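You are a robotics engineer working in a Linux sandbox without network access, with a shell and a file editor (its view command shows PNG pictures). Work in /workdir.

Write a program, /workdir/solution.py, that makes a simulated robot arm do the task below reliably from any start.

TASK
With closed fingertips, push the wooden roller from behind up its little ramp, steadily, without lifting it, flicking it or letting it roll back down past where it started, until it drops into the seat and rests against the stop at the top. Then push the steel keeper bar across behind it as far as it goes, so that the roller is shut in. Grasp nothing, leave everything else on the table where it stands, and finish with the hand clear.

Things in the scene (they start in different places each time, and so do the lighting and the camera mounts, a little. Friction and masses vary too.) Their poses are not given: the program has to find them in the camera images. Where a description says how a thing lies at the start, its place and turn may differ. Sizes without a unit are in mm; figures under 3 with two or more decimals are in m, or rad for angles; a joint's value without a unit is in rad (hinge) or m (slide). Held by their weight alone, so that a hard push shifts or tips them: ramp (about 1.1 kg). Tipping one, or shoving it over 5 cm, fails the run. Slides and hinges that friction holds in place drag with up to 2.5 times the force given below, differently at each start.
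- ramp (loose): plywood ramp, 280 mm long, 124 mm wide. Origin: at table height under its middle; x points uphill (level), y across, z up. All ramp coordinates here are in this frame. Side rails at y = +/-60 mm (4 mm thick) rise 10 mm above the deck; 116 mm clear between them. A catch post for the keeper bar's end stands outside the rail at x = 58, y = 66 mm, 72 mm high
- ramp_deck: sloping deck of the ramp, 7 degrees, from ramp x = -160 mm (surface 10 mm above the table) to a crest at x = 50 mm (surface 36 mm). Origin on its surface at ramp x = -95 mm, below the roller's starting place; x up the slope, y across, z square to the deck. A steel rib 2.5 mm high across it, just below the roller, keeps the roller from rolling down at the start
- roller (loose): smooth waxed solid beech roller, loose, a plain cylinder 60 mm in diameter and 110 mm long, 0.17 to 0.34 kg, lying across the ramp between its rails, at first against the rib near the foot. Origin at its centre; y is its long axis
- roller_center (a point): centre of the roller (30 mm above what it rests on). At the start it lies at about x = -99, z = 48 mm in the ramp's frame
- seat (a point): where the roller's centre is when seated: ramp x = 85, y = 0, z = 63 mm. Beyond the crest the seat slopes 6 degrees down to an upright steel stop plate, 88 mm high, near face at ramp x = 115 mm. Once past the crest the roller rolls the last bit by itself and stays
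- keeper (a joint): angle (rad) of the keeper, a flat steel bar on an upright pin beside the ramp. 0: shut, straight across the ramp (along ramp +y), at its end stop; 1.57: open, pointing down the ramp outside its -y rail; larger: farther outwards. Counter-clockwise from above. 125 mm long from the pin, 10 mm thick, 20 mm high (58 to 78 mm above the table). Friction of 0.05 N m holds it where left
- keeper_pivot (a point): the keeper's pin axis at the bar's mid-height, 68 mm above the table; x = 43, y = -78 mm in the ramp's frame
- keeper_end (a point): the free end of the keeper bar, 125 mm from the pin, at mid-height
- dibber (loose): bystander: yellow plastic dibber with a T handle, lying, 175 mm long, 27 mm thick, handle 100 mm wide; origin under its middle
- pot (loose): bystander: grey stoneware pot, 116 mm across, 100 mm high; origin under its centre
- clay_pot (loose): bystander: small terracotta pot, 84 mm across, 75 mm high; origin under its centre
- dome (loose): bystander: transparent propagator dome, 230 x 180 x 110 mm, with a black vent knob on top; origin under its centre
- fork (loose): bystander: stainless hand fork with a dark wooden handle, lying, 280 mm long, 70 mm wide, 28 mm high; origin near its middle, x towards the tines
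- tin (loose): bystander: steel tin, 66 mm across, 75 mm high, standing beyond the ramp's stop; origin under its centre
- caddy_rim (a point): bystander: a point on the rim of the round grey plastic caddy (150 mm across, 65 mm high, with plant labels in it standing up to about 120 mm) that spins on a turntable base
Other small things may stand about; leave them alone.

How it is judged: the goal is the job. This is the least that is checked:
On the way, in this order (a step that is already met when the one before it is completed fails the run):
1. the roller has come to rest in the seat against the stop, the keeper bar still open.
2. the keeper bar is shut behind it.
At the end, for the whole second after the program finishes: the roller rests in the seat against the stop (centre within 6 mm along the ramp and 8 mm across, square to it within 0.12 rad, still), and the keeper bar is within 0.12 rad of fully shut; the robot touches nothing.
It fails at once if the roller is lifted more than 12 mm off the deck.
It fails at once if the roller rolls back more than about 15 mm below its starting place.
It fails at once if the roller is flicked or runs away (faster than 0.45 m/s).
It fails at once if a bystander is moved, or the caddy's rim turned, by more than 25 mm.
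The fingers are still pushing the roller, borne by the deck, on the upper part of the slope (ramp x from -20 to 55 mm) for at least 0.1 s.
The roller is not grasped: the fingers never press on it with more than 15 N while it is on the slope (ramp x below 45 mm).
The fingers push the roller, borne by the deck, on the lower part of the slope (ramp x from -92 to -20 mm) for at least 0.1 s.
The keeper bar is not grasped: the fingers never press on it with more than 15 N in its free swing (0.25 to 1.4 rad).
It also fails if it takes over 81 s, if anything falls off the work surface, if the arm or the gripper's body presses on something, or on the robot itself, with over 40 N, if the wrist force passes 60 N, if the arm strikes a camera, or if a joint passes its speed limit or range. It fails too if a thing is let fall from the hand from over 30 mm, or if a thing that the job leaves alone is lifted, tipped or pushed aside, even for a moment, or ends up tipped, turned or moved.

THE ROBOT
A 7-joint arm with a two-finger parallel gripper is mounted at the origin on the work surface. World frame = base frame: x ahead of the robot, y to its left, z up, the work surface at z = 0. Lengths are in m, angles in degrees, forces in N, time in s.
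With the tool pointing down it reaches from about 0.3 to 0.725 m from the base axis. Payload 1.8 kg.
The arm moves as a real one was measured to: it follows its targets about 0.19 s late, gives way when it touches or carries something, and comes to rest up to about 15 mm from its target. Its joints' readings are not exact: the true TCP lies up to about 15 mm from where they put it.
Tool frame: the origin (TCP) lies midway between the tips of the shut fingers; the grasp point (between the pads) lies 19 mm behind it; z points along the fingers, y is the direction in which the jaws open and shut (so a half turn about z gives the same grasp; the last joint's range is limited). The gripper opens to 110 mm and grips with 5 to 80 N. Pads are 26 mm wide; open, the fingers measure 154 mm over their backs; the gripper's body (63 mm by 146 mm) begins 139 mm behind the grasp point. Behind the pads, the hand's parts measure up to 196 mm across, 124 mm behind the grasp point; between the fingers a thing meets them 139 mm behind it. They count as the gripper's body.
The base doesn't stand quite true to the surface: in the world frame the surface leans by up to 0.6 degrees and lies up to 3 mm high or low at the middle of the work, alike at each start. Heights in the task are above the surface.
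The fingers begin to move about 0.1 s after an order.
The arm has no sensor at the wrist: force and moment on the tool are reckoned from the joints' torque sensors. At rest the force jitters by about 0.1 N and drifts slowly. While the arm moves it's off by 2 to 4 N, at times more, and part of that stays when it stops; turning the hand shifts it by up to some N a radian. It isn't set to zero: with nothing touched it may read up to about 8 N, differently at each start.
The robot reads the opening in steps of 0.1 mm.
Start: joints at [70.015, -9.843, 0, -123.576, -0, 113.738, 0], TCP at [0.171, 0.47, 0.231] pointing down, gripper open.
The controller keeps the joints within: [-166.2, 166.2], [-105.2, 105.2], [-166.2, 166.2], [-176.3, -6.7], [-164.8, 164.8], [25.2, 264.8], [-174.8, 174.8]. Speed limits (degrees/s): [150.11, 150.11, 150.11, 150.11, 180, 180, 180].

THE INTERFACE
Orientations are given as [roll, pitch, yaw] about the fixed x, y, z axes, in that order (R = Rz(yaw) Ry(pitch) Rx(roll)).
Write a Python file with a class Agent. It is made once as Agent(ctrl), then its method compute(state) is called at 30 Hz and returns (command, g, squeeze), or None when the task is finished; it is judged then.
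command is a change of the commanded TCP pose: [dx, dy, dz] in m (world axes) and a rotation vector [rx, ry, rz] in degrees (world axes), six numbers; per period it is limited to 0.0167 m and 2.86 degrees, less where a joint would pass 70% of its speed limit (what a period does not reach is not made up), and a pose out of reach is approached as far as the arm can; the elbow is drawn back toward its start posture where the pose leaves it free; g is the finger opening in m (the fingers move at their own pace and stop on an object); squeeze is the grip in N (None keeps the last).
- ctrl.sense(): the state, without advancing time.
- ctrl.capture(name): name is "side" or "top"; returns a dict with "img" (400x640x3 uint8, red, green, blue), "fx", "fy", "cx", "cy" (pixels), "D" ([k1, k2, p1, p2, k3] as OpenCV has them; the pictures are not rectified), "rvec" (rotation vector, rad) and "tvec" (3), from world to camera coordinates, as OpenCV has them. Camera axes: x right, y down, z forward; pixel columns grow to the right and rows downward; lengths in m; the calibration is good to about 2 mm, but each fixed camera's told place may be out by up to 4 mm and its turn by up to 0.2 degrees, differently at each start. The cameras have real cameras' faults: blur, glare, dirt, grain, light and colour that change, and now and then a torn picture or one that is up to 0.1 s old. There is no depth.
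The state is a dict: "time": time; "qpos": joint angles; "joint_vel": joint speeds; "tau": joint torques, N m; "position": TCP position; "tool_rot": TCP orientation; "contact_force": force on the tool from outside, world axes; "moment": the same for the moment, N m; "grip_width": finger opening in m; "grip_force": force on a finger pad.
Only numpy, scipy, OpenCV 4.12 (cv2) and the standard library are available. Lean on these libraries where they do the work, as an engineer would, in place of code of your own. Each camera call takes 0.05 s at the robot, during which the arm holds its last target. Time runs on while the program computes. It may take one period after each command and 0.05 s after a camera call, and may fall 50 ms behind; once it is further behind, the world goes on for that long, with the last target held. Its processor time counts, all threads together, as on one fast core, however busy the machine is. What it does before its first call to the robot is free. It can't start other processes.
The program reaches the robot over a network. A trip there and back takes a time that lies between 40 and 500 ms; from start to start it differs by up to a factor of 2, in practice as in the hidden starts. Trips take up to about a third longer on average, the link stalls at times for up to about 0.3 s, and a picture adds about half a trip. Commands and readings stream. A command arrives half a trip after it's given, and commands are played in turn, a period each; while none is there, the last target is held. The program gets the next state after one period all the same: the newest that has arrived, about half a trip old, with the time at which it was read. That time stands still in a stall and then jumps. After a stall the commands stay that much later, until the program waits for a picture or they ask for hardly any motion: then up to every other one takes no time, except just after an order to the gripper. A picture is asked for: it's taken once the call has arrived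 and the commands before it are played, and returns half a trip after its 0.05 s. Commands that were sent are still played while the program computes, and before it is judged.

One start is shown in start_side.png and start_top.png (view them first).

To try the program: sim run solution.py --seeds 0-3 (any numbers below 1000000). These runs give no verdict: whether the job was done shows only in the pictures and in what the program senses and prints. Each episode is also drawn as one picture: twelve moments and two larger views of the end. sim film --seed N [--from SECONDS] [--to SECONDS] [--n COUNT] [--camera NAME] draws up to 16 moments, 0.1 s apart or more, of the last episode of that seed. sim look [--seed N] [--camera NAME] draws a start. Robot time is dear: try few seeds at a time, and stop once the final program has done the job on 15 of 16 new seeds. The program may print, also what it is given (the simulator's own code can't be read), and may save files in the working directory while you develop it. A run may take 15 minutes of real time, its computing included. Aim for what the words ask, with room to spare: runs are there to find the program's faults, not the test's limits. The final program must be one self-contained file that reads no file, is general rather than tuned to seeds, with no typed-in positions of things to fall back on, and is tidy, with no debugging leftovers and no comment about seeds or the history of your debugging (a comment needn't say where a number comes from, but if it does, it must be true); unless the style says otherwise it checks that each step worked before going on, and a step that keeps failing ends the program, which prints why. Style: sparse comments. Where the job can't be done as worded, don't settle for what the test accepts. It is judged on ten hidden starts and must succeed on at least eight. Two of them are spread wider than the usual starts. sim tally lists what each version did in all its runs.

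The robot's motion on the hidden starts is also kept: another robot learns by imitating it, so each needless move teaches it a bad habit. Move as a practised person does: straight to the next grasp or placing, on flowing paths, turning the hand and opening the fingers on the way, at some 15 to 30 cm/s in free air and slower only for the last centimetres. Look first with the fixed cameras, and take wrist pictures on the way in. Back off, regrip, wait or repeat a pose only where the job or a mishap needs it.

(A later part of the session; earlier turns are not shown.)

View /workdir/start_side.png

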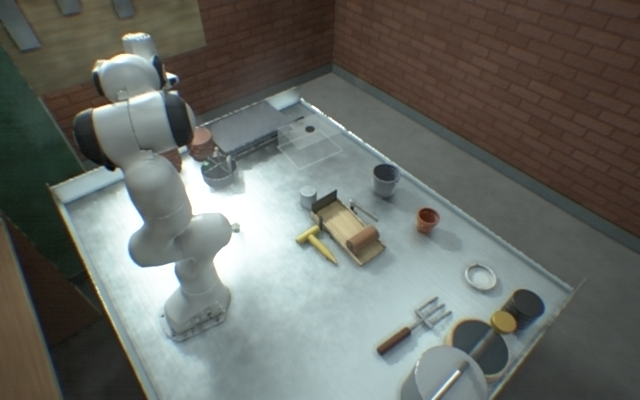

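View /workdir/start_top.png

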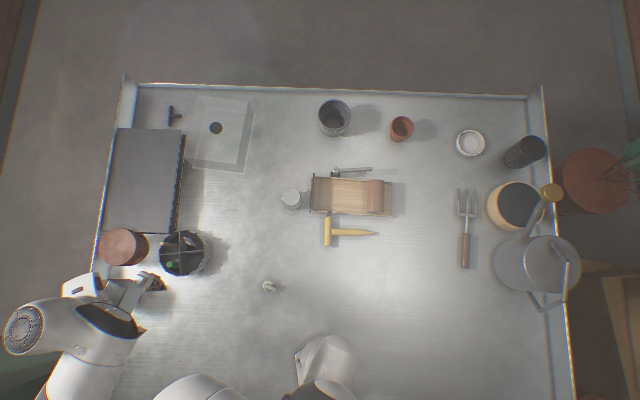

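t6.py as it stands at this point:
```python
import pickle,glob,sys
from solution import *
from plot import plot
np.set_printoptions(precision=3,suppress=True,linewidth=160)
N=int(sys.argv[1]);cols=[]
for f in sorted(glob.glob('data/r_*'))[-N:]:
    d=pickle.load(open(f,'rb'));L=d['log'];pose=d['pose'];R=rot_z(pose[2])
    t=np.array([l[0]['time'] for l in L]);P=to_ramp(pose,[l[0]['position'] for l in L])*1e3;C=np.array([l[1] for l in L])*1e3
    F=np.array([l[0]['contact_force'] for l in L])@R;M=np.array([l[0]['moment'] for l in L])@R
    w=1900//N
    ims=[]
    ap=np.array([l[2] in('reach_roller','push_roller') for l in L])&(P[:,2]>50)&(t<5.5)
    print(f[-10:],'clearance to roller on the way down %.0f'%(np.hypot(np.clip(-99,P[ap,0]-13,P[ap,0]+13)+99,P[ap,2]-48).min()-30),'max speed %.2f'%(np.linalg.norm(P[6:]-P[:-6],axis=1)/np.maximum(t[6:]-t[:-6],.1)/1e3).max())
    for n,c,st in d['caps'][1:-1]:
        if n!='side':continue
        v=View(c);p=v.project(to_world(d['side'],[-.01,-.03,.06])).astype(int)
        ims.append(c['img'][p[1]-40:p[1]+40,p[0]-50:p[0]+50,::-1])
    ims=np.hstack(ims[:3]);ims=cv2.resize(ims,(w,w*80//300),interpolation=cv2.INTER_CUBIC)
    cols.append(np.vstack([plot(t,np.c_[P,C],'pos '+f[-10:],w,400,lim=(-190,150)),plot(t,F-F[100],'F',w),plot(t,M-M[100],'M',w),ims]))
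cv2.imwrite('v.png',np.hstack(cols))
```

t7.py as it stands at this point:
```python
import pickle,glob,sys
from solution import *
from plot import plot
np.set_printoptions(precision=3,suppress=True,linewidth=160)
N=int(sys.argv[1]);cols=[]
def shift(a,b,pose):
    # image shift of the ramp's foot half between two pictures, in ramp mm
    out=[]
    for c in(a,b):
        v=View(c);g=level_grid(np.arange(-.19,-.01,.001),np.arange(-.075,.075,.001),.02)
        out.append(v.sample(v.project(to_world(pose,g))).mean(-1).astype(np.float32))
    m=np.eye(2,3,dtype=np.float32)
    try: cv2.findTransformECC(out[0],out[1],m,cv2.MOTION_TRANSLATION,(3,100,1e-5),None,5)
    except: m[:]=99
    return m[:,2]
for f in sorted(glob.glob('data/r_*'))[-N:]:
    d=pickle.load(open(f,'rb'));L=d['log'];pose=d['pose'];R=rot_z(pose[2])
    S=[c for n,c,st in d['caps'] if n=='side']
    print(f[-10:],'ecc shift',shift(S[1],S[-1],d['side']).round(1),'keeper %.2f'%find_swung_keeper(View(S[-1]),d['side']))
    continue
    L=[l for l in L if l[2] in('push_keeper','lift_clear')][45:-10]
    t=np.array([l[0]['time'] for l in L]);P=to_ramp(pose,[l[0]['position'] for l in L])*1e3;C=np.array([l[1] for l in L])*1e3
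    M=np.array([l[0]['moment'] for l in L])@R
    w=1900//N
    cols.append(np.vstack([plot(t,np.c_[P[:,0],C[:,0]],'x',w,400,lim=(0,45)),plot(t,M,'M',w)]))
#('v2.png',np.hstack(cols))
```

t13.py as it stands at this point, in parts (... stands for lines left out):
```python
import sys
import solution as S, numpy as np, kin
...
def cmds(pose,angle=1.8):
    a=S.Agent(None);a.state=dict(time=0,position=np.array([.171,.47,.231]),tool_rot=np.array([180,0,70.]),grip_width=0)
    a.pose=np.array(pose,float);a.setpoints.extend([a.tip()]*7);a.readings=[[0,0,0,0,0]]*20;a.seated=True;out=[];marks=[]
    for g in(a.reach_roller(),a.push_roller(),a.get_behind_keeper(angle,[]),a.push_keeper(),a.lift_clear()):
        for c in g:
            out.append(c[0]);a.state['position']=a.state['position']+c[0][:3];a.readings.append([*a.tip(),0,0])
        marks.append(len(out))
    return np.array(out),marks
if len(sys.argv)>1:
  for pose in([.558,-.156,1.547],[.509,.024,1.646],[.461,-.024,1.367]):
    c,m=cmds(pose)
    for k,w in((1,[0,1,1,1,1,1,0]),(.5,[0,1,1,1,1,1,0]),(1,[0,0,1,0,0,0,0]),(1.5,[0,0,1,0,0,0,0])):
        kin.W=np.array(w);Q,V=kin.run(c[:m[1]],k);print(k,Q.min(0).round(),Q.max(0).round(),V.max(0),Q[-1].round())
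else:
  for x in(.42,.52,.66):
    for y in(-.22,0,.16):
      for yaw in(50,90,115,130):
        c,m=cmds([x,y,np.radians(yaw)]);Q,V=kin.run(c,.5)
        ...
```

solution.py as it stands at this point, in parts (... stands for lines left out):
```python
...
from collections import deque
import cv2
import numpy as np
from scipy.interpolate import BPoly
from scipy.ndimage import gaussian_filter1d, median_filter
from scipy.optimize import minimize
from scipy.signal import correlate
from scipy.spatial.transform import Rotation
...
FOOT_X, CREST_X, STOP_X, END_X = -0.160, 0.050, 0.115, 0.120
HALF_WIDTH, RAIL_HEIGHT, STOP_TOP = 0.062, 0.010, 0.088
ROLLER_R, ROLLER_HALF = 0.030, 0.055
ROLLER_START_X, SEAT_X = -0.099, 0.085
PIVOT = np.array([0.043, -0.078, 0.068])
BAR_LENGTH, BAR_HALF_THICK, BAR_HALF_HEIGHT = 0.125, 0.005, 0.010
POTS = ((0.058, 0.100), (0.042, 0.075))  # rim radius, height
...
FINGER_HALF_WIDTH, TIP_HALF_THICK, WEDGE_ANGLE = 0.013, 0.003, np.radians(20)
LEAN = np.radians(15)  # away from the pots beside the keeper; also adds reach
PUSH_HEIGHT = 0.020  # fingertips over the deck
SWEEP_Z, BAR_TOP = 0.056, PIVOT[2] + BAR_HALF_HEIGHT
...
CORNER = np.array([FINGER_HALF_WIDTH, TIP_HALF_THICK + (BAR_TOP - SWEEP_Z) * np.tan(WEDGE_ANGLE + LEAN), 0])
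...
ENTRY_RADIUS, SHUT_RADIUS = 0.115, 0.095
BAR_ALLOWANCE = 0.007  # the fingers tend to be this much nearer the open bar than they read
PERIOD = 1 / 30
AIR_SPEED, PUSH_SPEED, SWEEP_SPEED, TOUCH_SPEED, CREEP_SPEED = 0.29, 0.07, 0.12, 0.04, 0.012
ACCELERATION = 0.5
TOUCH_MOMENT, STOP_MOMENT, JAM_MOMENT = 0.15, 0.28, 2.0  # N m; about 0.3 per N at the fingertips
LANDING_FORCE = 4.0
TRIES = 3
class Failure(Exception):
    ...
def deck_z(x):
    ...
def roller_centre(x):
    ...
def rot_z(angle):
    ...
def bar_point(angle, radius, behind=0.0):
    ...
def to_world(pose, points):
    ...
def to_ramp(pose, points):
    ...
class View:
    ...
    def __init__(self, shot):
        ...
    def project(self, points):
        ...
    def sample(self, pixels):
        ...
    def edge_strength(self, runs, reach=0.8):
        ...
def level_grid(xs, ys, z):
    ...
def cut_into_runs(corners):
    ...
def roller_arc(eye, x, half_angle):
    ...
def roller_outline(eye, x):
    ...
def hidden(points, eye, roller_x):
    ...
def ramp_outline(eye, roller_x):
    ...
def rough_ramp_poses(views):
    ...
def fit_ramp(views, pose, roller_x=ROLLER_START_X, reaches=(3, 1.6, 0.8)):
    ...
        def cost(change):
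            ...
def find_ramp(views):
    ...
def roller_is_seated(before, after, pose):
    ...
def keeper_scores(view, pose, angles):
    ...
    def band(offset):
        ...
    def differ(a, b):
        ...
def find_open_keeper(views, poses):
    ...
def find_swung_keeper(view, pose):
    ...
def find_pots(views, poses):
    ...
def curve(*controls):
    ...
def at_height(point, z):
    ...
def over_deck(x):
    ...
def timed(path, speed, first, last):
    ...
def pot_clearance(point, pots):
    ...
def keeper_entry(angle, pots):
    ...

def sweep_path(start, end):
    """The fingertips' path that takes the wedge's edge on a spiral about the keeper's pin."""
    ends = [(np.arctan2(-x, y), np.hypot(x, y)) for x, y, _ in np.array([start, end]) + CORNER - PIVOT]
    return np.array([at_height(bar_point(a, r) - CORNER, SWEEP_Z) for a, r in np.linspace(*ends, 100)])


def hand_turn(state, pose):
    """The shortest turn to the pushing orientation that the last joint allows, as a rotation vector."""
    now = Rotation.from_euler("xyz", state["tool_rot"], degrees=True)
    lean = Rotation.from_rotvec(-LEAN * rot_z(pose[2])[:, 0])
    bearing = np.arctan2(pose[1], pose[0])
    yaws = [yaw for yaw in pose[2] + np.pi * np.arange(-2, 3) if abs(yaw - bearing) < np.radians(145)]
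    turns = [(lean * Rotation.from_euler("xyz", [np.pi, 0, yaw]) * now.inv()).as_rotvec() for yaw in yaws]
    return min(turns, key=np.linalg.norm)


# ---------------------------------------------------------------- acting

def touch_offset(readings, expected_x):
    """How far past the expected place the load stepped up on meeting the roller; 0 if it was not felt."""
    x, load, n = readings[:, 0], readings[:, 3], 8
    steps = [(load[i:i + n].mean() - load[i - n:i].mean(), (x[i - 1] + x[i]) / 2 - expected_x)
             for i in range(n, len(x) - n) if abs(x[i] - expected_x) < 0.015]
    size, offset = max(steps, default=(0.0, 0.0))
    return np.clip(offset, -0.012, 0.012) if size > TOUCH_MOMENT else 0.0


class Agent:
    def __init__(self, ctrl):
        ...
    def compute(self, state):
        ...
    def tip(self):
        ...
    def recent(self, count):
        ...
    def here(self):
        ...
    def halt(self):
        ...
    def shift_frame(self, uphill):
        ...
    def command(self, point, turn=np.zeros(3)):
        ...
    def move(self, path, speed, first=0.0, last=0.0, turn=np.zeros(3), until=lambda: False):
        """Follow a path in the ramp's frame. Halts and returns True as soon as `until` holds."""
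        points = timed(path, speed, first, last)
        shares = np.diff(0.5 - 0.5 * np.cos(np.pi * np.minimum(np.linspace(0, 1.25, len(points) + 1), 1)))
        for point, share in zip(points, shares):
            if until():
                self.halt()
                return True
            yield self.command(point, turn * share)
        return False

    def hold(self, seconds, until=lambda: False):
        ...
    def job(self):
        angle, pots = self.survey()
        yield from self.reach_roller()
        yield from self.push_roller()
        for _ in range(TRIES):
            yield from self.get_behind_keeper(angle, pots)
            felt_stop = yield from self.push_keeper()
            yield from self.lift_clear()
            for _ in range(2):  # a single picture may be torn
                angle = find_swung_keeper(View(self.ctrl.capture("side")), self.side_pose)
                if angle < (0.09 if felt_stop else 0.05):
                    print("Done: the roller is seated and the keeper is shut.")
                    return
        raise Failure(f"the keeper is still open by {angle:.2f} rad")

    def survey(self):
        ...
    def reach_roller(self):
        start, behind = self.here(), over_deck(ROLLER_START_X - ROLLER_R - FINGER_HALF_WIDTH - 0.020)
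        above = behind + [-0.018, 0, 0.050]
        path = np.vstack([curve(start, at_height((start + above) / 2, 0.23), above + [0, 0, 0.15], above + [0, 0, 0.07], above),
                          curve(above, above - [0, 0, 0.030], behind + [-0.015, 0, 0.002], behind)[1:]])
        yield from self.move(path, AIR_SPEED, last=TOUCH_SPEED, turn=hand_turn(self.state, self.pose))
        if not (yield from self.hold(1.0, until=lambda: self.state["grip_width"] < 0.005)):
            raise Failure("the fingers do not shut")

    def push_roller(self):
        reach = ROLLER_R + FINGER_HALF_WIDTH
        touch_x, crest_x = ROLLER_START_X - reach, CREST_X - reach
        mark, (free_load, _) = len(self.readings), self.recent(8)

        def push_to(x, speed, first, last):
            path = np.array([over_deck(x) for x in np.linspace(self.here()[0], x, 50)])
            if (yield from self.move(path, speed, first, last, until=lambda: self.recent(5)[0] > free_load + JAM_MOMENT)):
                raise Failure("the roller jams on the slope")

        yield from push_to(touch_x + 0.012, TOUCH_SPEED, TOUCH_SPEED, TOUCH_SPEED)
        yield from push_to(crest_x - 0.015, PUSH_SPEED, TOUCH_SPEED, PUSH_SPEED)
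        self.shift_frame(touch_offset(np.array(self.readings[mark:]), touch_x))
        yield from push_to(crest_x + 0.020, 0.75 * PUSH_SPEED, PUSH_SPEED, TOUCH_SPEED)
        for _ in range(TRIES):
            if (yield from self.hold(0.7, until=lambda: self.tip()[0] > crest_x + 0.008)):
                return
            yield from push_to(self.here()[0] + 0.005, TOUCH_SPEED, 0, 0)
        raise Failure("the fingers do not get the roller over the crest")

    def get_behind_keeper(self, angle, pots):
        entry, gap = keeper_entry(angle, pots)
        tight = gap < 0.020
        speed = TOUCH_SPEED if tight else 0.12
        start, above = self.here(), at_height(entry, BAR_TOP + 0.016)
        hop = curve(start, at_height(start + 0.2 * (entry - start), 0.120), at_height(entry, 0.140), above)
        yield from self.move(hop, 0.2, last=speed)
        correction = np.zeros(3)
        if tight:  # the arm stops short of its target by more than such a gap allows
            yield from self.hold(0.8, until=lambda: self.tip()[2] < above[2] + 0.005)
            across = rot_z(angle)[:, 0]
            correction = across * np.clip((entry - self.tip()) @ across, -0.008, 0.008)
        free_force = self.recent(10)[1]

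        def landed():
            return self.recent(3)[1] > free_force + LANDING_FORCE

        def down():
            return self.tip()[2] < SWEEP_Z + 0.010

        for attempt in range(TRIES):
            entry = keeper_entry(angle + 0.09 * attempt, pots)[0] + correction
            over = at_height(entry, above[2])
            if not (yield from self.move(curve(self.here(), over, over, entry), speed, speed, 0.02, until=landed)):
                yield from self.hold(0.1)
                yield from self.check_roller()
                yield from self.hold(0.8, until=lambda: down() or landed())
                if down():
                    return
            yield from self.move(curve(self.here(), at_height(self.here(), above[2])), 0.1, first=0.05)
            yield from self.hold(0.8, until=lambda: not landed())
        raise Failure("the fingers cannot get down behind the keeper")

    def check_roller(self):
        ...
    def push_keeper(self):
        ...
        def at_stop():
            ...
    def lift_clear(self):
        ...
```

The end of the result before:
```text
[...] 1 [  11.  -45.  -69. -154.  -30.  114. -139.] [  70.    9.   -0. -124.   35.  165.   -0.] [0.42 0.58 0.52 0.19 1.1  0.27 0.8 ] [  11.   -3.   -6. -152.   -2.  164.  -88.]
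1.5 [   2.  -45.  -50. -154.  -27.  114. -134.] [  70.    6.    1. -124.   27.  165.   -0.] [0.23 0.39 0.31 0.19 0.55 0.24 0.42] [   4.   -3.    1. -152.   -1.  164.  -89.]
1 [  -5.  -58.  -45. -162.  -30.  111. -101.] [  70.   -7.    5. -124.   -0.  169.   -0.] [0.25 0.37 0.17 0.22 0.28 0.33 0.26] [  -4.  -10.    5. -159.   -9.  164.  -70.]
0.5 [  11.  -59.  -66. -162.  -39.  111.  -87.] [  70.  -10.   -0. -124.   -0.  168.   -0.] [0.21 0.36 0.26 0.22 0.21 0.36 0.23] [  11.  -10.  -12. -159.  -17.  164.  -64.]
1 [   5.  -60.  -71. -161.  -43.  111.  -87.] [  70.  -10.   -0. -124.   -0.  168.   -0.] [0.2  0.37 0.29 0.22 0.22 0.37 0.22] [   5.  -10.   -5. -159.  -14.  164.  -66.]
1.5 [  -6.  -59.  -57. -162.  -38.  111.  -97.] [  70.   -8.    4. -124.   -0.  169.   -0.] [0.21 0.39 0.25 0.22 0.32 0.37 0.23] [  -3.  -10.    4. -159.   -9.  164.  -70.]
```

```bash
cd /workdir; python3 - <<'E'
s=open('solution.py').read()
def rep(a,b):
    global s
    assert s.count(a)==1,a
    s=s.replace(a,b)
def span(a,b,new):
    global s
    i=s.index(a); j=s.index(b) if b else len(s)
    s=s[:i]+new+s[j:]
span("def hand_turn","def touch_offset",'''def round_base(pose, a, b, z):
    """The control point that bends a curve from a to b round the base, so that the elbow need not swing aside."""
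    ends = to_world(pose, [a, b])[:, :2]
    radii = np.linalg.norm(ends, axis=1)
    middle = (ends / radii[:, None]).mean(0)
    return to_ramp(pose, [*(middle * radii.mean() / max(middle @ middle, 0.6)), z])


def hand_turn(state, pose):
    """The shortest turn that faces the wedge's flat side uphill and leaves the last joint room."""
    now = Rotation.from_euler("xyz", state["tool_rot"], degrees=True)
    bearing = np.arctan2(pose[1], pose[0])
    yaws = [yaw for yaw in pose[2] + np.pi * np.arange(-2, 3) if abs(yaw - bearing) < np.radians(130)]
    turns = [(Rotation.from_euler("xyz", [np.pi, 0, yaw]) * now.inv()).as_rotvec() for yaw in yaws]
    return min(turns, key=np.linalg.norm)


''')
span("        path = np.vstack([curve(start","        yield from self.move(path, AIR",'''        swing = curve(start, round_base(self.pose, start, above, 0.23), above + [0, 0, 0.14], above + [0, 0, 0.06], above)
        path = np.vstack([swing, curve(above, above - [0, 0, 0.030], behind + [-0.015, 0, 0.002], behind)[1:]])
''')
rep("shares = np.diff(0.5 - 0.5 * np.cos(np.pi * np.minimum(np.linspace(0, 1.25, len(points) + 1), 1)))\n        for point, share in zip(points, shares):",
    "shares = np.interp((np.arange(len(points)) + 0.5) / len(points), [0, 0.15, 0.7, 0.85], [0, 1, 1, 0])\n        for point, share in zip(points, shares / shares.sum()):")
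rep("def get_behind_keeper(self, angle, pots):","def get_behind_keeper(self, angle, pots, lean):")
rep("self.move(hop, 0.2, last=speed)","self.move(hop, 0.2, last=speed, turn=-lean * rot_z(self.pose[2])[:, 0])")
rep('''        for _ in range(TRIES):
            yield from self.get_behind_keeper(angle, pots)''','''        for attempt in range(TRIES):
            yield from self.get_behind_keeper(angle, pots, LEAN if attempt == 0 else 0.0)''')
open('solution.py','w').write(s)
E
sed -i 's/(angle,\[\])/(angle,[],S.LEAN)/; s/Q,V=kin.run(c,.5)/Q,V=kin.run(c,.65)/' t13.py; python3 t13.py
```

```text
0.42 -0.22 50 v 0.35 j2 ph0 rot 0.56 q3 -58 q4 -157 -124 q6 163 q7 -101 -0 T 3.9
0.42 -0.22 90 v 0.38 j2 ph0 rot 0.56 q3 -54 q4 -159 -118 q6 161 q7 -146 -0 T 4.1
0.42 -0.22 115 v 0.24 j2 ph0 rot 1.56 q3 -30 q4 -156 -107 q6 152 q7 0 39 T 4.1
0.42 -0.22 130 v 0.22 j2 ph0 rot 1.38 q3 -30 q4 -153 -103 q6 146 q7 -4 24 T 4.1
0.42 0 50 v 0.32 j6 ph0 rot 0.56 q3 -38 q4 -166 -124 q6 160 q7 -57 -0 T 3.2
0.42 0 90 v 0.29 j6 ph4 rot 0.56 q3 -44 q4 -168 -124 q6 165 q7 -111 -0 T 3.4
0.42 0 115 v 0.30 j7 ph0 rot 0.61 q3 -39 q4 -169 -124 q6 162 q7 -139 -0 T 3.5
0.42 0 130 v 0.26 j6 ph4 rot 1.63 q3 -27 q4 -168 -122 q6 157 q7 0 53 T 3.5
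0.42 0.16 50 v 0.32 j6 ph0 rot 0.56 q3 -26 q4 -171 -124 q6 154 q7 -33 0 T 2.6
0.42 0.16 90 v 0.27 j6 ph0 rot 0.56 q3 -34 q4 -161 -124 q6 163 q7 -87 -0 T 2.9
0.42 0.16 115 v 0.30 j7 ph0 rot 0.71 q3 -32 q4 -163 -124 q6 165 q7 -117 -0 T 3.0
0.42 0.16 130 v 0.34 j7 ph0 rot 0.94 q3 -29 q4 -164 -122 q6 163 q7 -132 -0 T 3.0
0.52 -0.22 50 v 0.34 j2 ph0 rot 0.56 q3 -48 q4 -145 -113 q6 159 q7 -100 -0 T 3.9
0.52 -0.22 90 v 0.30 j4 ph2 rot 0.56 q3 -43 q4 -143 -100 q6 159 q7 -138 -0 T 4.2
0.52 -0.22 115 v 0.28 j4 ph2 rot 1.49 q3 -28 q4 -141 -85 q6 152 q7 0 43 T 4.3
0.52 -0.22 130 v 0.25 j4 ph2 rot 1.33 q3 -27 q4 -138 -77 q6 146 q7 -0 28 T 4.3
0.52 0 50 v 0.27 j6 ph0 rot 0.56 q3 -37 q4 -150 -124 q6 157 q7 -64 -0 T 3.3
0.52 0 90 v 0.25 j7 ph0 rot 0.56 q3 -36 q4 -150 -119 q6 163 q7 -116 -0 T 3.6
0.52 0 115 v 0.29 j7 ph0 rot 0.58 q3 -29 q4 -151 -109 q6 161 q7 -138 -0 T 3.7
0.52 0 130 v 0.27 j4 ph2 rot 1.53 q3 -24 q4 -150 -100 q6 156 q7 0 52 T 3.7
0.52 0.16 50 v 0.27 j6 ph0 rot 0.56 q3 -28 q4 -154 -123 q6 151 q7 -42 -0 T 2.8
0.52 0.16 90 v 0.23 j7 ph0 rot 0.56 q3 -30 q4 -144 -118 q6 160 q7 -96 -0 T 3.1
0.52 0.16 115 v 0.29 j7 ph0 rot 0.66 q3 -24 q4 -146 -112 q6 162 q7 -121 -0 T 3.2
0.52 0.16 130 v 0.32 j7 ph0 rot 0.87 q3 -21 q4 -147 -103 q6 160 q7 -134 -0 T 3.3
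0.66 -0.22 50 v 0.28 j4 ph2 rot 0.56 q3 -36 q4 -133 -78 q6 149 q7 -93 -0 T 4.1
0.66 -0.22 90 v 0.49 j4 ph2 rot 0.56 q3 -31 q4 -127 -59 q6 151 q7 -126 -0 T 4.5
0.66 -0.22 115 v 605.82 j1 ph0 rot 1.41 q3 -1552 q4 -2772 328 q6 3003 q7 -0 3435 T 4.6
0.66 -0.22 130 v 2838.93 j1 ph1 rot 1.24 q3 -4664 q4 -2857 8924 q6 7582 q7 -6868 2583 T 4.6
0.66 0 50 v 0.19 j4 ph3 rot 0.56 q3 -30 q4 -124 -97 q6 149 q7 -70 -0 T 3.5
0.66 0 90 v 0.34 j4 ph2 rot 0.56 q3 -24 q4 -124 -82 q6 155 q7 -112 -0 T 3.9
0.66 0 115 v 0.40 j4 ph2 rot 0.56 q3 -19 q4 -124 -67 q6 153 q7 -131 -0 T 4.0
0.66 0 130 v 0.40 j4 ph2 rot 1.41 q3 -19 q4 -124 -46 q6 149 q7 0 51 T 4.1
0.66 0.16 50 v 0.20 j6 ph0 rot 0.56 q3 -26 q4 -127 -90 q6 144 q7 -52 -0 T 3.0
0.66 0.16 90 v 0.30 j4 ph2 rot 0.56 q3 -20 q4 -124 -81 q6 152 q7 -97 -0 T 3.4
0.66 0.16 115 v 0.41 j4 ph2 rot 0.60 q3 -16 q4 -124 -71 q6 153 q7 -119 -0 T 3.6
0.66 0.16 130 v 0.45 j4 ph2 rot 0.79 q3 -15 q4 -124 -55 q6 152 q7 -131 -0 T 3.6
```

```bash
cd /workdir; cat solution.py dev_tail.py > dev.py; sim run dev.py --seeds 31; sed 's/np.radians(130)/np.radians(100)/' dev.py > dev2.py; sim run dev2.py --seeds 14; python3 t6.py 2; python3 t7.py 2; sed -n '/^# -* planning/,$p' solution.py
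```

View /workdir/v.png

```text
seed 31: ran (17.32 s, 0.28 s of it while the program computed)
  peaks (forces smoothed over 0.04 s; joint_speed as a share of its limit): {'wrist_N': 3.38, 'joint_speed': 0.26}
  printed:
    felt True at 29.5
    Done: the roller is seated and the keeper is shut.
    967058.pkl pose [ 0.558 -0.158  1.547] offset -7.1 pics 4 t 15.2
seed 31 drawn, picture: /workdir/pics/film_26_31.png
1 run
seed 14: ran (17.25 s, 0.27 s of it while the program computed)
  peaks (forces smoothed over 0.04 s; joint_speed as a share of its limit): {'wrist_N': 2.6, 'joint_speed': 0.24}
  printed:
    felt True at 27.5
    Done: the roller is seated and the keeper is shut.
    988124.pkl pose [ 0.584 -0.108  1.858] offset -9.0 pics 4 t 15.0
seed 14 drawn, picture: /workdir/pics/film_27_14.png
1 run
967058.pkl clearance to roller on the way down 28 max speed 0.31
988124.pkl clearance to roller on the way down 29 max speed 0.30
967058.pkl ecc shift [99. 99.] keeper 0.00
988124.pkl ecc shift [ 0.5 -1. ] keeper 0.04
# ---------------------------------------------------------------- planning

def curve(*controls):
    return BPoly(np.array(controls, float)[:, None], [0, 1])(np.linspace(0, 1, 100))


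def at_height(point, z):
    return np.array([point[0], point[1], z])


def over_deck(x):
    return np.array([x, 0, deck_z(min(x, CREST_X)) + PUSH_HEIGHT])


def timed(path, speed, first, last):
    """One point of the path per period, going from the first speed through `speed` to the last."""
    s = np.r_[0, np.cumsum(np.linalg.norm(np.diff(path, axis=0), axis=1))]
    v = np.sqrt(np.minimum(first ** 2 + 2 * ACCELERATION * s, last ** 2 + 2 * ACCELERATION * (s[-1] - s)))
    v = np.minimum(v, speed)
    t = np.r_[0, np.cumsum(np.diff(s) * 2 / (v[1:] + v[:-1] + 1e-9))]
    ticks = np.linspace(0, t[-1], max(1, round(t[-1] / PERIOD)) + 1)[1:]
    return np.array([np.interp(ticks, t, axis) for axis in path.T]).T


def pot_clearance(point, pots):
    """Room between the pots' rims and the fingers with their tips down at the point."""
    room = np.inf
    for centre, radius, height in pots:
        rise = height - SWEEP_Z
        low = point[:2] - [FINGER_HALF_WIDTH, TIP_HALF_THICK + rise * np.tan(WEDGE_ANGLE - LEAN)]
        high = point[:2] + [FINGER_HALF_WIDTH, TIP_HALF_THICK + rise * np.tan(WEDGE_ANGLE + LEAN)]
        room = min(room, np.linalg.norm(centre[:2] - np.clip(centre[:2], low, high)) - radius)
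    return room


def keeper_entry(angle, pots):
    """Where to put the fingertips down behind the bar, and the room left there to the bar."""
    depth = BAR_HALF_THICK + TIP_HALF_THICK * abs(np.sin(angle)) + FINGER_HALF_WIDTH * abs(np.cos(angle))
    choices = []
    for radius in np.linspace(0.065, BAR_LENGTH, 13):
        for gap in np.arange(0.002, 0.027, 0.002):
            point = at_height(bar_point(angle, radius, depth + gap), SWEEP_Z)
            merit = min(gap, pot_clearance(point, pots) - 0.004) - 0.1 * abs(radius - ENTRY_RADIUS)
            choices.append((merit, radius, gap))
    _, radius, gap = max(choices)
    return at_height(bar_point(angle, radius, depth + gap + BAR_ALLOWANCE), SWEEP_Z), gap


def sweep_path(start, end):
    """The fingertips' path that takes the wedge's edge on a spiral about the keeper's pin."""
    ends = [(np.arctan2(-x, y), np.hypot(x, y)) for x, y, _ in np.array([start, end]) + CORNER - PIVOT]
    return np.array([at_height(bar_point(a, r) - CORNER, SWEEP_Z) for a, r in np.linspace(*ends, 100)])


def round_base(pose, a, b, z):
    """The control point that bends a curve from a to b round the base, so that the elbow need not swing aside."""
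    ends = to_world(pose, [a, b])[:, :2]
    radii = np.linalg.norm(ends, axis=1)
    middle = (ends / radii[:, None]).mean(0)
    return to_ramp(pose, [*(middle * radii.mean() / max(middle @ middle, 0.6)), z])


def hand_turn(state, pose):
    """The shortest turn that faces the wedge's flat side uphill and leaves the last joint room."""
    now = Rotation.from_euler("xyz", state["tool_rot"], degrees=True)
    bearing = np.arctan2(pose[1], pose[0])
    yaws = [yaw for yaw in pose[2] + np.pi * np.arange(-2, 3) if abs(yaw - bearing) < np.radians(130)]
    turns = [(Rotation.from_euler("xyz", [np.pi, 0, yaw]) * now.inv()).as_rotvec() for yaw in yaws]
    return min(turns, key=np.linalg.norm)


def touch_offset(readings, expected_x):
    """How far past the expected place the load stepped up on meeting the roller; 0 if it was not felt."""
    x, load, n = readings[:, 0], readings[:, 3], 8
    steps = [(load[i:i + n].mean() - load[i - n:i].mean(), (x[i - 1] + x[i]) / 2 - expected_x)
             for i in range(n, len(x) - n) if abs(x[i] - expected_x) < 0.015]
    size, offset = max(steps, default=(0.0, 0.0))
    return np.clip(offset, -0.012, 0.012) if size > TOUCH_MOMENT else 0.0


class Agent:
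    def __init__(self, ctrl):
        self.ctrl = ctrl
        self.steps = self.job()
        self.state = None
        self.pose = None  # the ramp's, in the arm's coordinates
        self.side_pose = None  # the ramp's, as the side camera sees it
        self.first_view = None
        self.seated = False
        self.readings = []  # fingertip position, uphill load and upward force, in the ramp's frame
        self.setpoints = deque(maxlen=7)  # the commanded point is their mean, which rounds corners

    def compute(self, state):
        fresh = self.state is None or state["time"] > self.state["time"]
        self.state = state
        if self.pose is not None and fresh:
            load = state["moment"] @ rot_z(self.pose[2])[:, 1]
            self.readings.append([*self.tip(), load, state["contact_force"][2]])
        try:
            return next(self.steps, None)
        except Failure as failure:
            print("Stopped:", failure)
            return None

    def tip(self):
        return to_ramp(self.pose, self.state["position"])

    def recent(self, count):
        """Median load and upward force over the last readings."""
        return np.median(self.readings[-count:], axis=0)[3:]

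    def here(self):
        return self.setpoints[-1]

    def halt(self):
        self.setpoints.extend([np.mean(self.setpoints, axis=0)] * self.setpoints.maxlen)

    def shift_frame(self, uphill):
        self.pose[:2] = to_world(self.pose, [uphill, 0, 0])[:2]
        self.setpoints.extend([point - [uphill, 0, 0] for point in self.setpoints])

    def command(self, point, turn=np.zeros(3)):
        change = (point - self.setpoints[0]) / self.setpoints.maxlen
        self.setpoints.append(point)
        return [*rot_z(self.pose[2]) @ change, *np.degrees(turn)], 0.0, 20.0

    def move(self, path, speed, first=0.0, last=0.0, turn=np.zeros(3), until=lambda: False):
        """Follow a path in the ramp's frame. Halts and returns True as soon as `until` holds."""
        points = timed(path, speed, first, last)
        shares = np.interp((np.arange(len(points)) + 0.5) / len(points), [0, 0.15, 0.7, 0.85], [0, 1, 1, 0])
        for point, share in zip(points, shares / shares.sum()):
            if until():
                self.halt()
                return True
            yield self.command(point, turn * share)
        return False

    def hold(self, seconds, until=lambda: False):
        for _ in range(round(seconds / PERIOD)):
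            if until():
                return True
            yield self.command(self.here())
        return False

    def job(self):
        angle, pots = self.survey()
        yield from self.reach_roller()
        yield from self.push_roller()
        for attempt in range(TRIES):
            yield from self.get_behind_keeper(angle, pots, LEAN if attempt == 0 else 0.0)
            felt_stop = yield from self.push_keeper()
            yield from self.lift_clear()
            for _ in range(2):  # a single picture may be torn
                angle = find_swung_keeper(View(self.ctrl.capture("side")), self.side_pose)
                if angle < (0.09 if felt_stop else 0.05):
                    print("Done: the roller is seated and the keeper is shut.")
                    return
        raise Failure(f"the keeper is still open by {angle:.2f} rad")

    def survey(self):
        for _ in range(TRIES + 2):
            views = [View(self.ctrl.capture(name)) for name in ("top", "side")]
            poses = find_ramp(views)
            if poses is not None:
                break
        else:
            raise Failure("the ramp cannot be found in the pictures")
        self.pose = np.average(poses, axis=0, weights=[0.6, 0.4])
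        self.first_view, self.side_pose = views[1], poses[1]
        self.setpoints.extend([self.tip()] * self.setpoints.maxlen)
        return find_open_keeper(views, poses), find_pots(views, poses)

    def reach_roller(self):
        start, behind = self.here(), over_deck(ROLLER_START_X - ROLLER_R - FINGER_HALF_WIDTH - 0.020)
        above = behind + [-0.018, 0, 0.050]
        swing = curve(start, round_base(self.pose, start, above, 0.23), above + [0, 0, 0.14], above + [0, 0, 0.06], above)
        path = np.vstack([swing, curve(above, above - [0, 0, 0.030], behind + [-0.015, 0, 0.002], behind)[1:]])
        yield from self.move(path, AIR_SPEED, last=TOUCH_SPEED, turn=hand_turn(self.state, self.pose))
        if not (yield from self.hold(1.0, until=lambda: self.state["grip_width"] < 0.005)):
            raise Failure("the fingers do not shut")

    def push_roller(self):
        reach = ROLLER_R + FINGER_HALF_WIDTH
        touch_x, crest_x = ROLLER_START_X - reach, CREST_X - reach
        mark, (free_load, _) = len(self.readings), self.recent(8)

        def push_to(x, speed, first, last):
            path = np.array([over_deck(x) for x in np.linspace(self.here()[0], x, 50)])
            if (yield from self.move(path, speed, first, last, until=lambda: self.recent(5)[0] > free_load + JAM_MOMENT)):
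                raise Failure("the roller jams on the slope")

        yield from push_to(touch_x + 0.012, TOUCH_SPEED, TOUCH_SPEED, TOUCH_SPEED)
        yield from push_to(crest_x - 0.015, PUSH_SPEED, TOUCH_SPEED, PUSH_SPEED)
        self.shift_frame(touch_offset(np.array(self.readings[mark:]), touch_x))
        yield from push_to(crest_x + 0.020, 0.75 * PUSH_SPEED, PUSH_SPEED, TOUCH_SPEED)
        for _ in range(TRIES):
            if (yield from self.hold(0.7, until=lambda: self.tip()[0] > crest_x + 0.008)):
                return
            yield from push_to(self.here()[0] + 0.005, TOUCH_SPEED, 0, 0)
        raise Failure("the fingers do not get the roller over the crest")

    def get_behind_keeper(self, angle, pots, lean):
        entry, gap = keeper_entry(angle, pots)
        tight = gap < 0.020
        speed = TOUCH_SPEED if tight else 0.12
        start, above = self.here(), at_height(entry, BAR_TOP + 0.016)
        hop = curve(start, at_height(start + 0.2 * (entry - start), 0.120), at_height(entry, 0.140), above)
        yield from self.move(hop, 0.2, last=speed, turn=-lean * rot_z(self.pose[2])[:, 0])
        correction = np.zeros(3)
        if tight:  # the arm stops short of its target by more than such a gap allows
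            yield from self.hold(0.8, until=lambda: self.tip()[2] < above[2] + 0.005)
            across = rot_z(angle)[:, 0]
            correction = across * np.clip((entry - self.tip()) @ across, -0.008, 0.008)
        free_force = self.recent(10)[1]

        def landed():
            return self.recent(3)[1] > free_force + LANDING_FORCE

        def down():
            return self.tip()[2] < SWEEP_Z + 0.010

        for attempt in range(TRIES):
            entry = keeper_entry(angle + 0.09 * attempt, pots)[0] + correction
            over = at_height(entry, above[2])
            if not (yield from self.move(curve(self.here(), over, over, entry), speed, speed, 0.02, until=landed)):
                yield from self.hold(0.1)
                yield from self.check_roller()
                yield from self.hold(0.8, until=lambda: down() or landed())
                if down():
                    return
            yield from self.move(curve(self.here(), at_height(self.here(), above[2])), 0.1, first=0.05)
            yield from self.hold(0.8, until=lambda: not landed())
        raise Failure("the fingers cannot get down behind the keeper")

    def check_roller(self):
        for _ in range(TRIES):
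            if self.seated or roller_is_seated(self.first_view, View(self.ctrl.capture("side")), self.side_pose):
                self.seated = True
                return
            yield from self.hold(0.2)
        raise Failure("the roller is not in its seat")

    def push_keeper(self):
        """Swing the bar shut, creeping at the end: the ramp slides at a few N. Returns whether the stop was felt."""
        shut = at_height(bar_point(0, SHUT_RADIUS, BAR_HALF_THICK) - CORNER, SWEEP_Z)
        near, beyond = shut - [0.008, 0, 0], shut + [0.016, 0, 0]
        mark = len(self.readings)

        def at_stop():
            last = np.array([reading for reading in self.readings[mark:] if reading[0] > shut[0] - 0.030])
            if len(last) < 6:
                return False
            x, load = last[:, 0], last[:, 3]
            stalled = x[-1] > shut[0] - 0.016 and x[-1] - x[-2] < 0.0005
            return stalled and load[-2:].mean() > np.median(load[:-2]) + STOP_MOMENT

        return ((yield from self.move(sweep_path(self.here(), near), SWEEP_SPEED, 0.04, CREEP_SPEED, until=at_stop))
                or (yield from self.move(curve(near, beyond), CREEP_SPEED, CREEP_SPEED, until=at_stop))
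                or (yield from self.hold(0.5, until=at_stop)))

    def lift_clear(self):
        start = self.here()
        path = start + curve([0, 0, 0], [-0.030, 0, 0], [-0.030, 0, 0.03], [-0.030, 0, 0.14])
        yield from self.move(path, 0.25, first=0.05)
        if not (yield from self.hold(1.5, until=lambda: self.tip()[2] > start[2] + 0.125)):
            raise Failure("the hand does not come clear")
```

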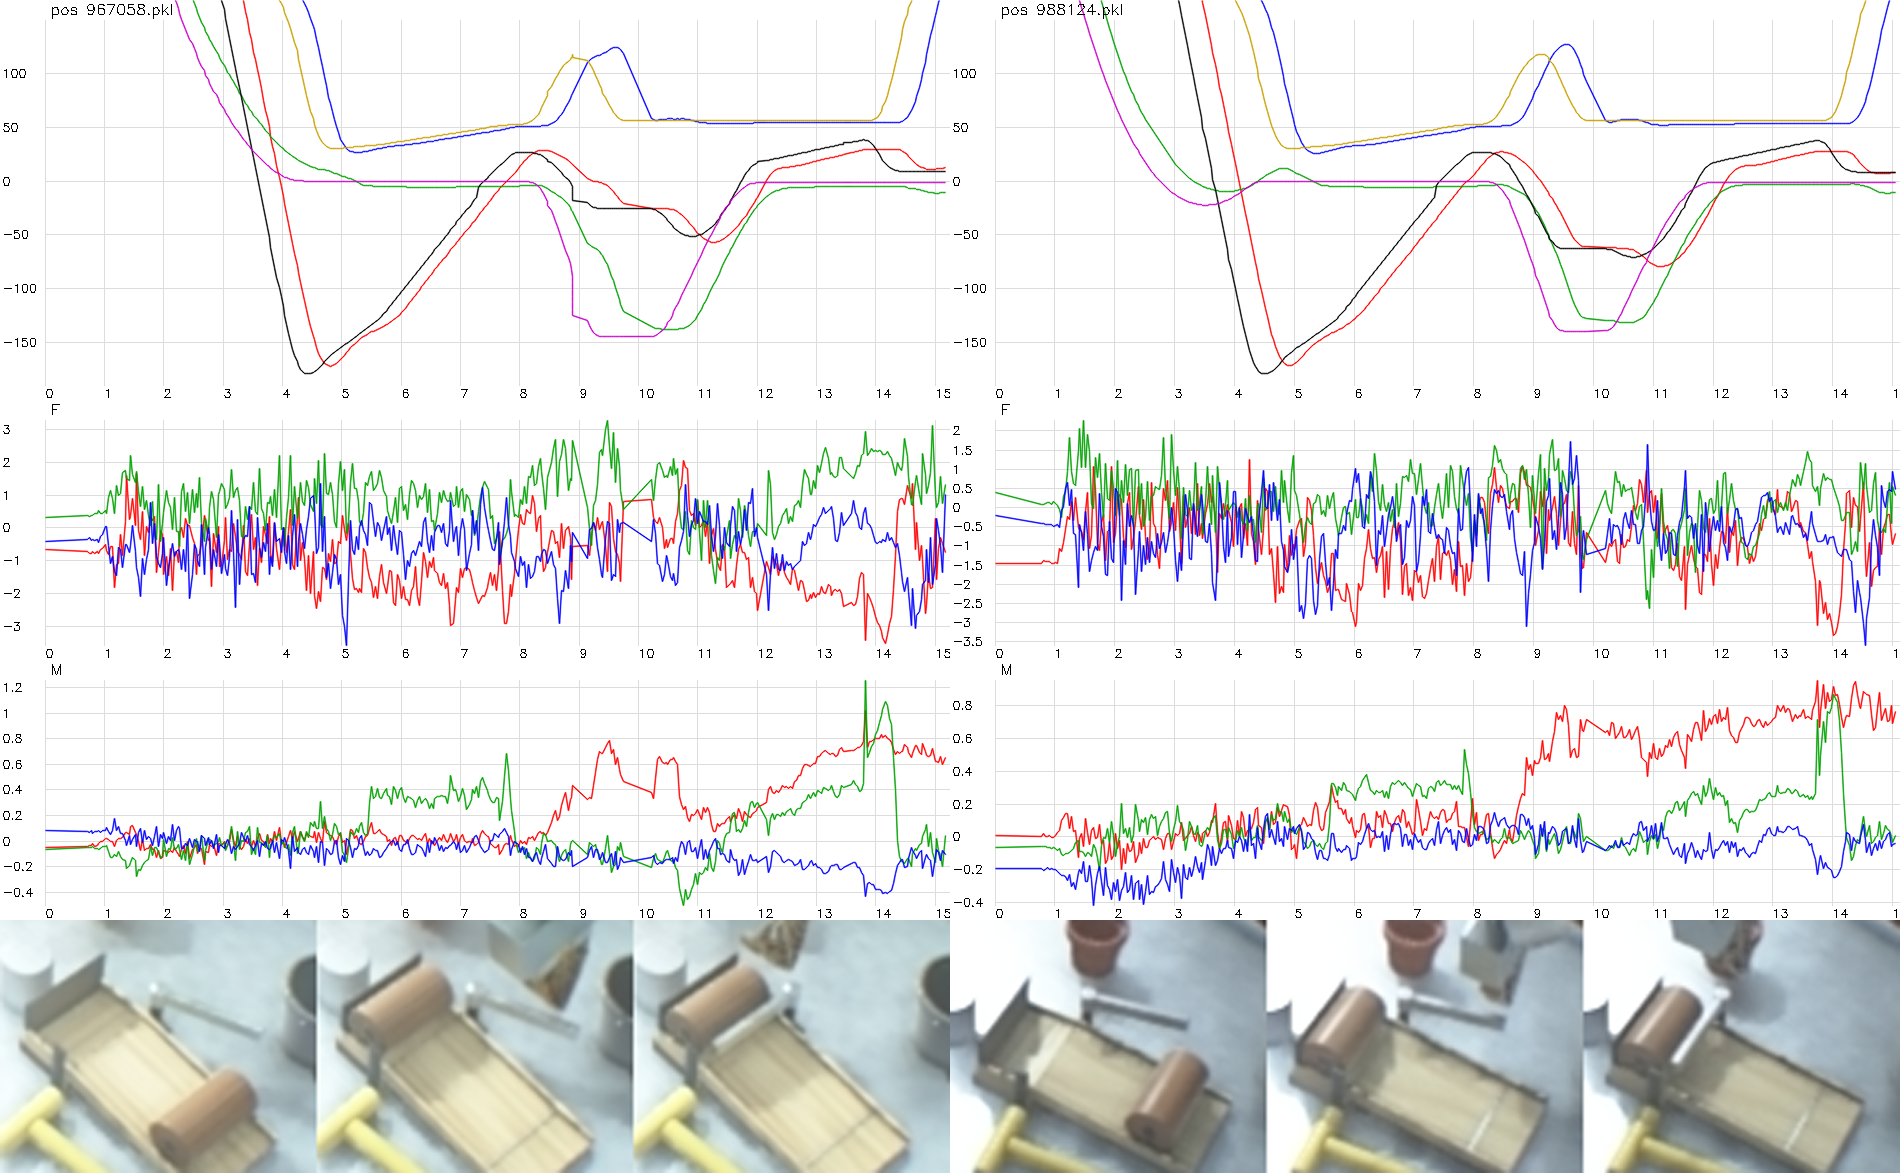

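```bash
cd /workdir; python3 - <<'E'
s=open('solution.py').read()
s=s.replace("np.median(load[:-2]) + STOP_MOMENT","np.median(load[-26:-2]) + STOP_MOMENT").replace("shut + [0.016, 0, 0]","shut + [0.018, 0, 0]")
open('solution.py','w').write(s)
E
cat solution.py dev_tail.py > dev2.py; cat >> dev2.py <<'E'
    first=True
    def push_keeper(s):
        if s.first:
            s.first=False
            yield from s.move(sweep_path(s.here(),at_height(bar_point(.2,.097,.005)-CORNER,SWEEP_Z)),.12); yield from s.hold(.4)
            return False
        r=yield from _Base.push_keeper(s); print('felt',r); return r
    def get_behind_keeper(s,a,p,l):
        print('angle',a); yield from _Base.get_behind_keeper(s,a,p,l)
E
sim run dev2.py --seeds 34; python3 - <<'E'
import pickle,glob
from solution import *
np.set_printoptions(precision=3,suppress=True,linewidth=170)
seen=set()
for f in sorted(glob.glob('data/[gr]_*')):
    d=pickle.load(open(f,'rb'));V=[View(c[1]) for c in d['caps'][:2]]
    key=round(V[0].t[0],5)
    if key in seen: continue
    seen.add(key)
    fs=sorted([fit_ramp(V,g) for g in rough_ramp_poses(V)],key=lambda f:-f[1]);pose=fs[0][0]
    flip=max(q for p,q in fs if np.cos(p[2]-pose[2])<0)
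    ps,qs=zip(*[fit_ramp([v],pose,reaches=(1.6,.8)) for v in V]);a=find_open_keeper(V,ps);pots=find_pots(V,ps);e,g=keeper_entry(a,pots)
    sw=sweep_path(e,np.array([.017,0,.056]))
    print(f[-10:],'joint %.2f flip %.2f'%(fs[0][1],flip),np.array(qs),np.ptp(ps,axis=0),'a %.2f'%a,e[:2],'gap %.3f pot %.3f sweep %.3f'%(g,pot_clearance(e,pots),min(pot_clearance(p,pots) for p in sw)))
rng=np.random.default_rng(0);out=[]
while len(out)<300:
    a=rng.uniform(1.57,1.95);c=np.array([rng.uniform(-.2,.1),rng.uniform(-.26,-.13),.1])
    if min(np.linalg.norm((bar_point(a,r)-c)[:2]) for r in np.linspace(0,.125,20))<.058+.03: continue
    P=[(c,.058,.1)];e,g=keeper_entry(a,P);out.append((g,pot_clearance(e,P),min(pot_clearance(p,P) for p in sweep_path(e,np.array([.017,0,.056]))[::3])))
out=np.array(out);print(out.min(0),(out[:,1]-out[:,2]).max(),out[np.argsort(out[:,2])[:5]])
E
python3 t6.py 1
```

View /workdir/v.png

```text
seed 34: ran (21.22 s, 0.28 s of it while the program computed)
  peaks (forces smoothed over 0.04 s; joint_speed as a share of its limit): {'wrist_N': 3.61, 'joint_speed': 0.28}
  printed:
    angle 1.7700000000000002
    angle 0.07999999999999999
    felt True
    Done: the roller is seated and the keeper is shut.
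    050264.pkl pose [0.436 0.027 1.675] offset -4.9 pics 6 t 19.0
seed 34 drawn, picture: /workdir/pics/film_28_34.png
1 run
843767.pkl joint 0.49 flip 0.37 [0.504 0.543] [0.002 0.009 0.007] a 1.75 [-0.062 -0.141] gap 0.026 pot 0.035 sweep 0.032
844126.pkl joint 0.44 flip 0.36 [0.452 0.495] [0.008 0.006 0.012] a 1.80 [-0.059 -0.147] gap 0.026 pot 0.119 sweep 0.119
962983.pkl joint 0.51 flip 0.39 [0.514 0.509] [0.001 0.001 0.001] a 1.84 [-0.056 -0.151] gap 0.026 pot 0.144 sweep 0.144
963134.pkl joint 0.47 flip 0.37 [0.49  0.474] [0.003 0.003 0.002] a 1.60 [-0.071 -0.123] gap 0.026 pot 0.177 sweep 0.177
966539.pkl joint 0.45 flip 0.34 [0.534 0.457] [0.013 0.003 0.005] a 1.60 [-0.071 -0.123] gap 0.026 pot 0.079 sweep 0.079
966789.pkl joint 0.45 flip 0.33 [0.505 0.405] [0.005 0.    0.006] a 1.69 [-0.066 -0.134] gap 0.026 pot 0.101 sweep 0.101
966820.pkl joint 0.53 flip 0.37 [0.533 0.561] [0.004 0.004 0.007] a 1.86 [-0.055 -0.154] gap 0.026 pot 0.060 sweep 0.060
967189.pkl joint 0.37 flip 0.28 [0.404 0.372] [0.007 0.    0.013] a 1.94 [-0.048 -0.162] gap 0.026 pot 0.153 sweep 0.153
969717.pkl joint 0.37 flip 0.29 [0.438 0.421] [0.012 0.006 0.006] a 1.82 [-0.07 -0.14] gap 0.014 pot 0.014 sweep 0.014
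969746.pkl joint 0.44 flip 0.35 [0.504 0.442] [0.004 0.007 0.008] a 1.74 [-0.063 -0.14 ] gap 0.026 pot 0.088 sweep 0.085
972673.pkl joint 0.49 flip 0.38 [0.503 0.487] [0.002 0.001 0.008] a 1.63 [-0.069 -0.126] gap 0.026 pot 0.065 sweep 0.065
469484.pkl joint 0.51 flip 0.39 [0.523 0.512] [0.002 0.    0.01 ] a 1.71 [-0.065 -0.136] gap 0.026 pot 0.182 sweep 0.182
470991.pkl joint 0.50 flip 0.37 [0.499 0.511] [0.003 0.003 0.003] a 1.82 [-0.058 -0.149] gap 0.026 pot 0.028 sweep 0.028
846298.pkl joint 0.46 flip 0.35 [0.53  0.461] [0.006 0.007 0.001] a 1.54 [-0.073 -0.116] gap 0.026 pot 0.199 sweep 0.199
846651.pkl joint 0.49 flip 0.33 [0.527 0.468] [0.003 0.001 0.016] a 1.71 [-0.065 -0.136] gap 0.026 pot 0.069 sweep 0.069
847769.pkl joint 0.44 flip 0.32 [0.367 0.526] [0.001 0.003 0.002] a 1.88 [-0.053 -0.156] gap 0.026 pot 0.051 sweep 0.051
848637.pkl joint 0.40 flip 0.32 [0.496 0.446] [0.014 0.005 0.004] a 1.86 [-0.026 -0.145] gap 0.026 pot 0.029 sweep 0.029
050264.pkl joint 0.47 flip 0.37 [0.511 0.439] [0.001 0.002 0.006] a 1.77 [-0.061 -0.143] gap 0.026 pot 0.144 sweep 0.144
[0.008 0.006 0.006] 0.016573171920778604 [[0.008 0.006 0.006]
 [0.01  0.008 0.008]
 [0.012 0.009 0.009]
 [0.012 0.01  0.01 ]
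 [0.014 0.011 0.011]]
050264.pkl clearance to roller on the way down 26 max speed 0.31
```

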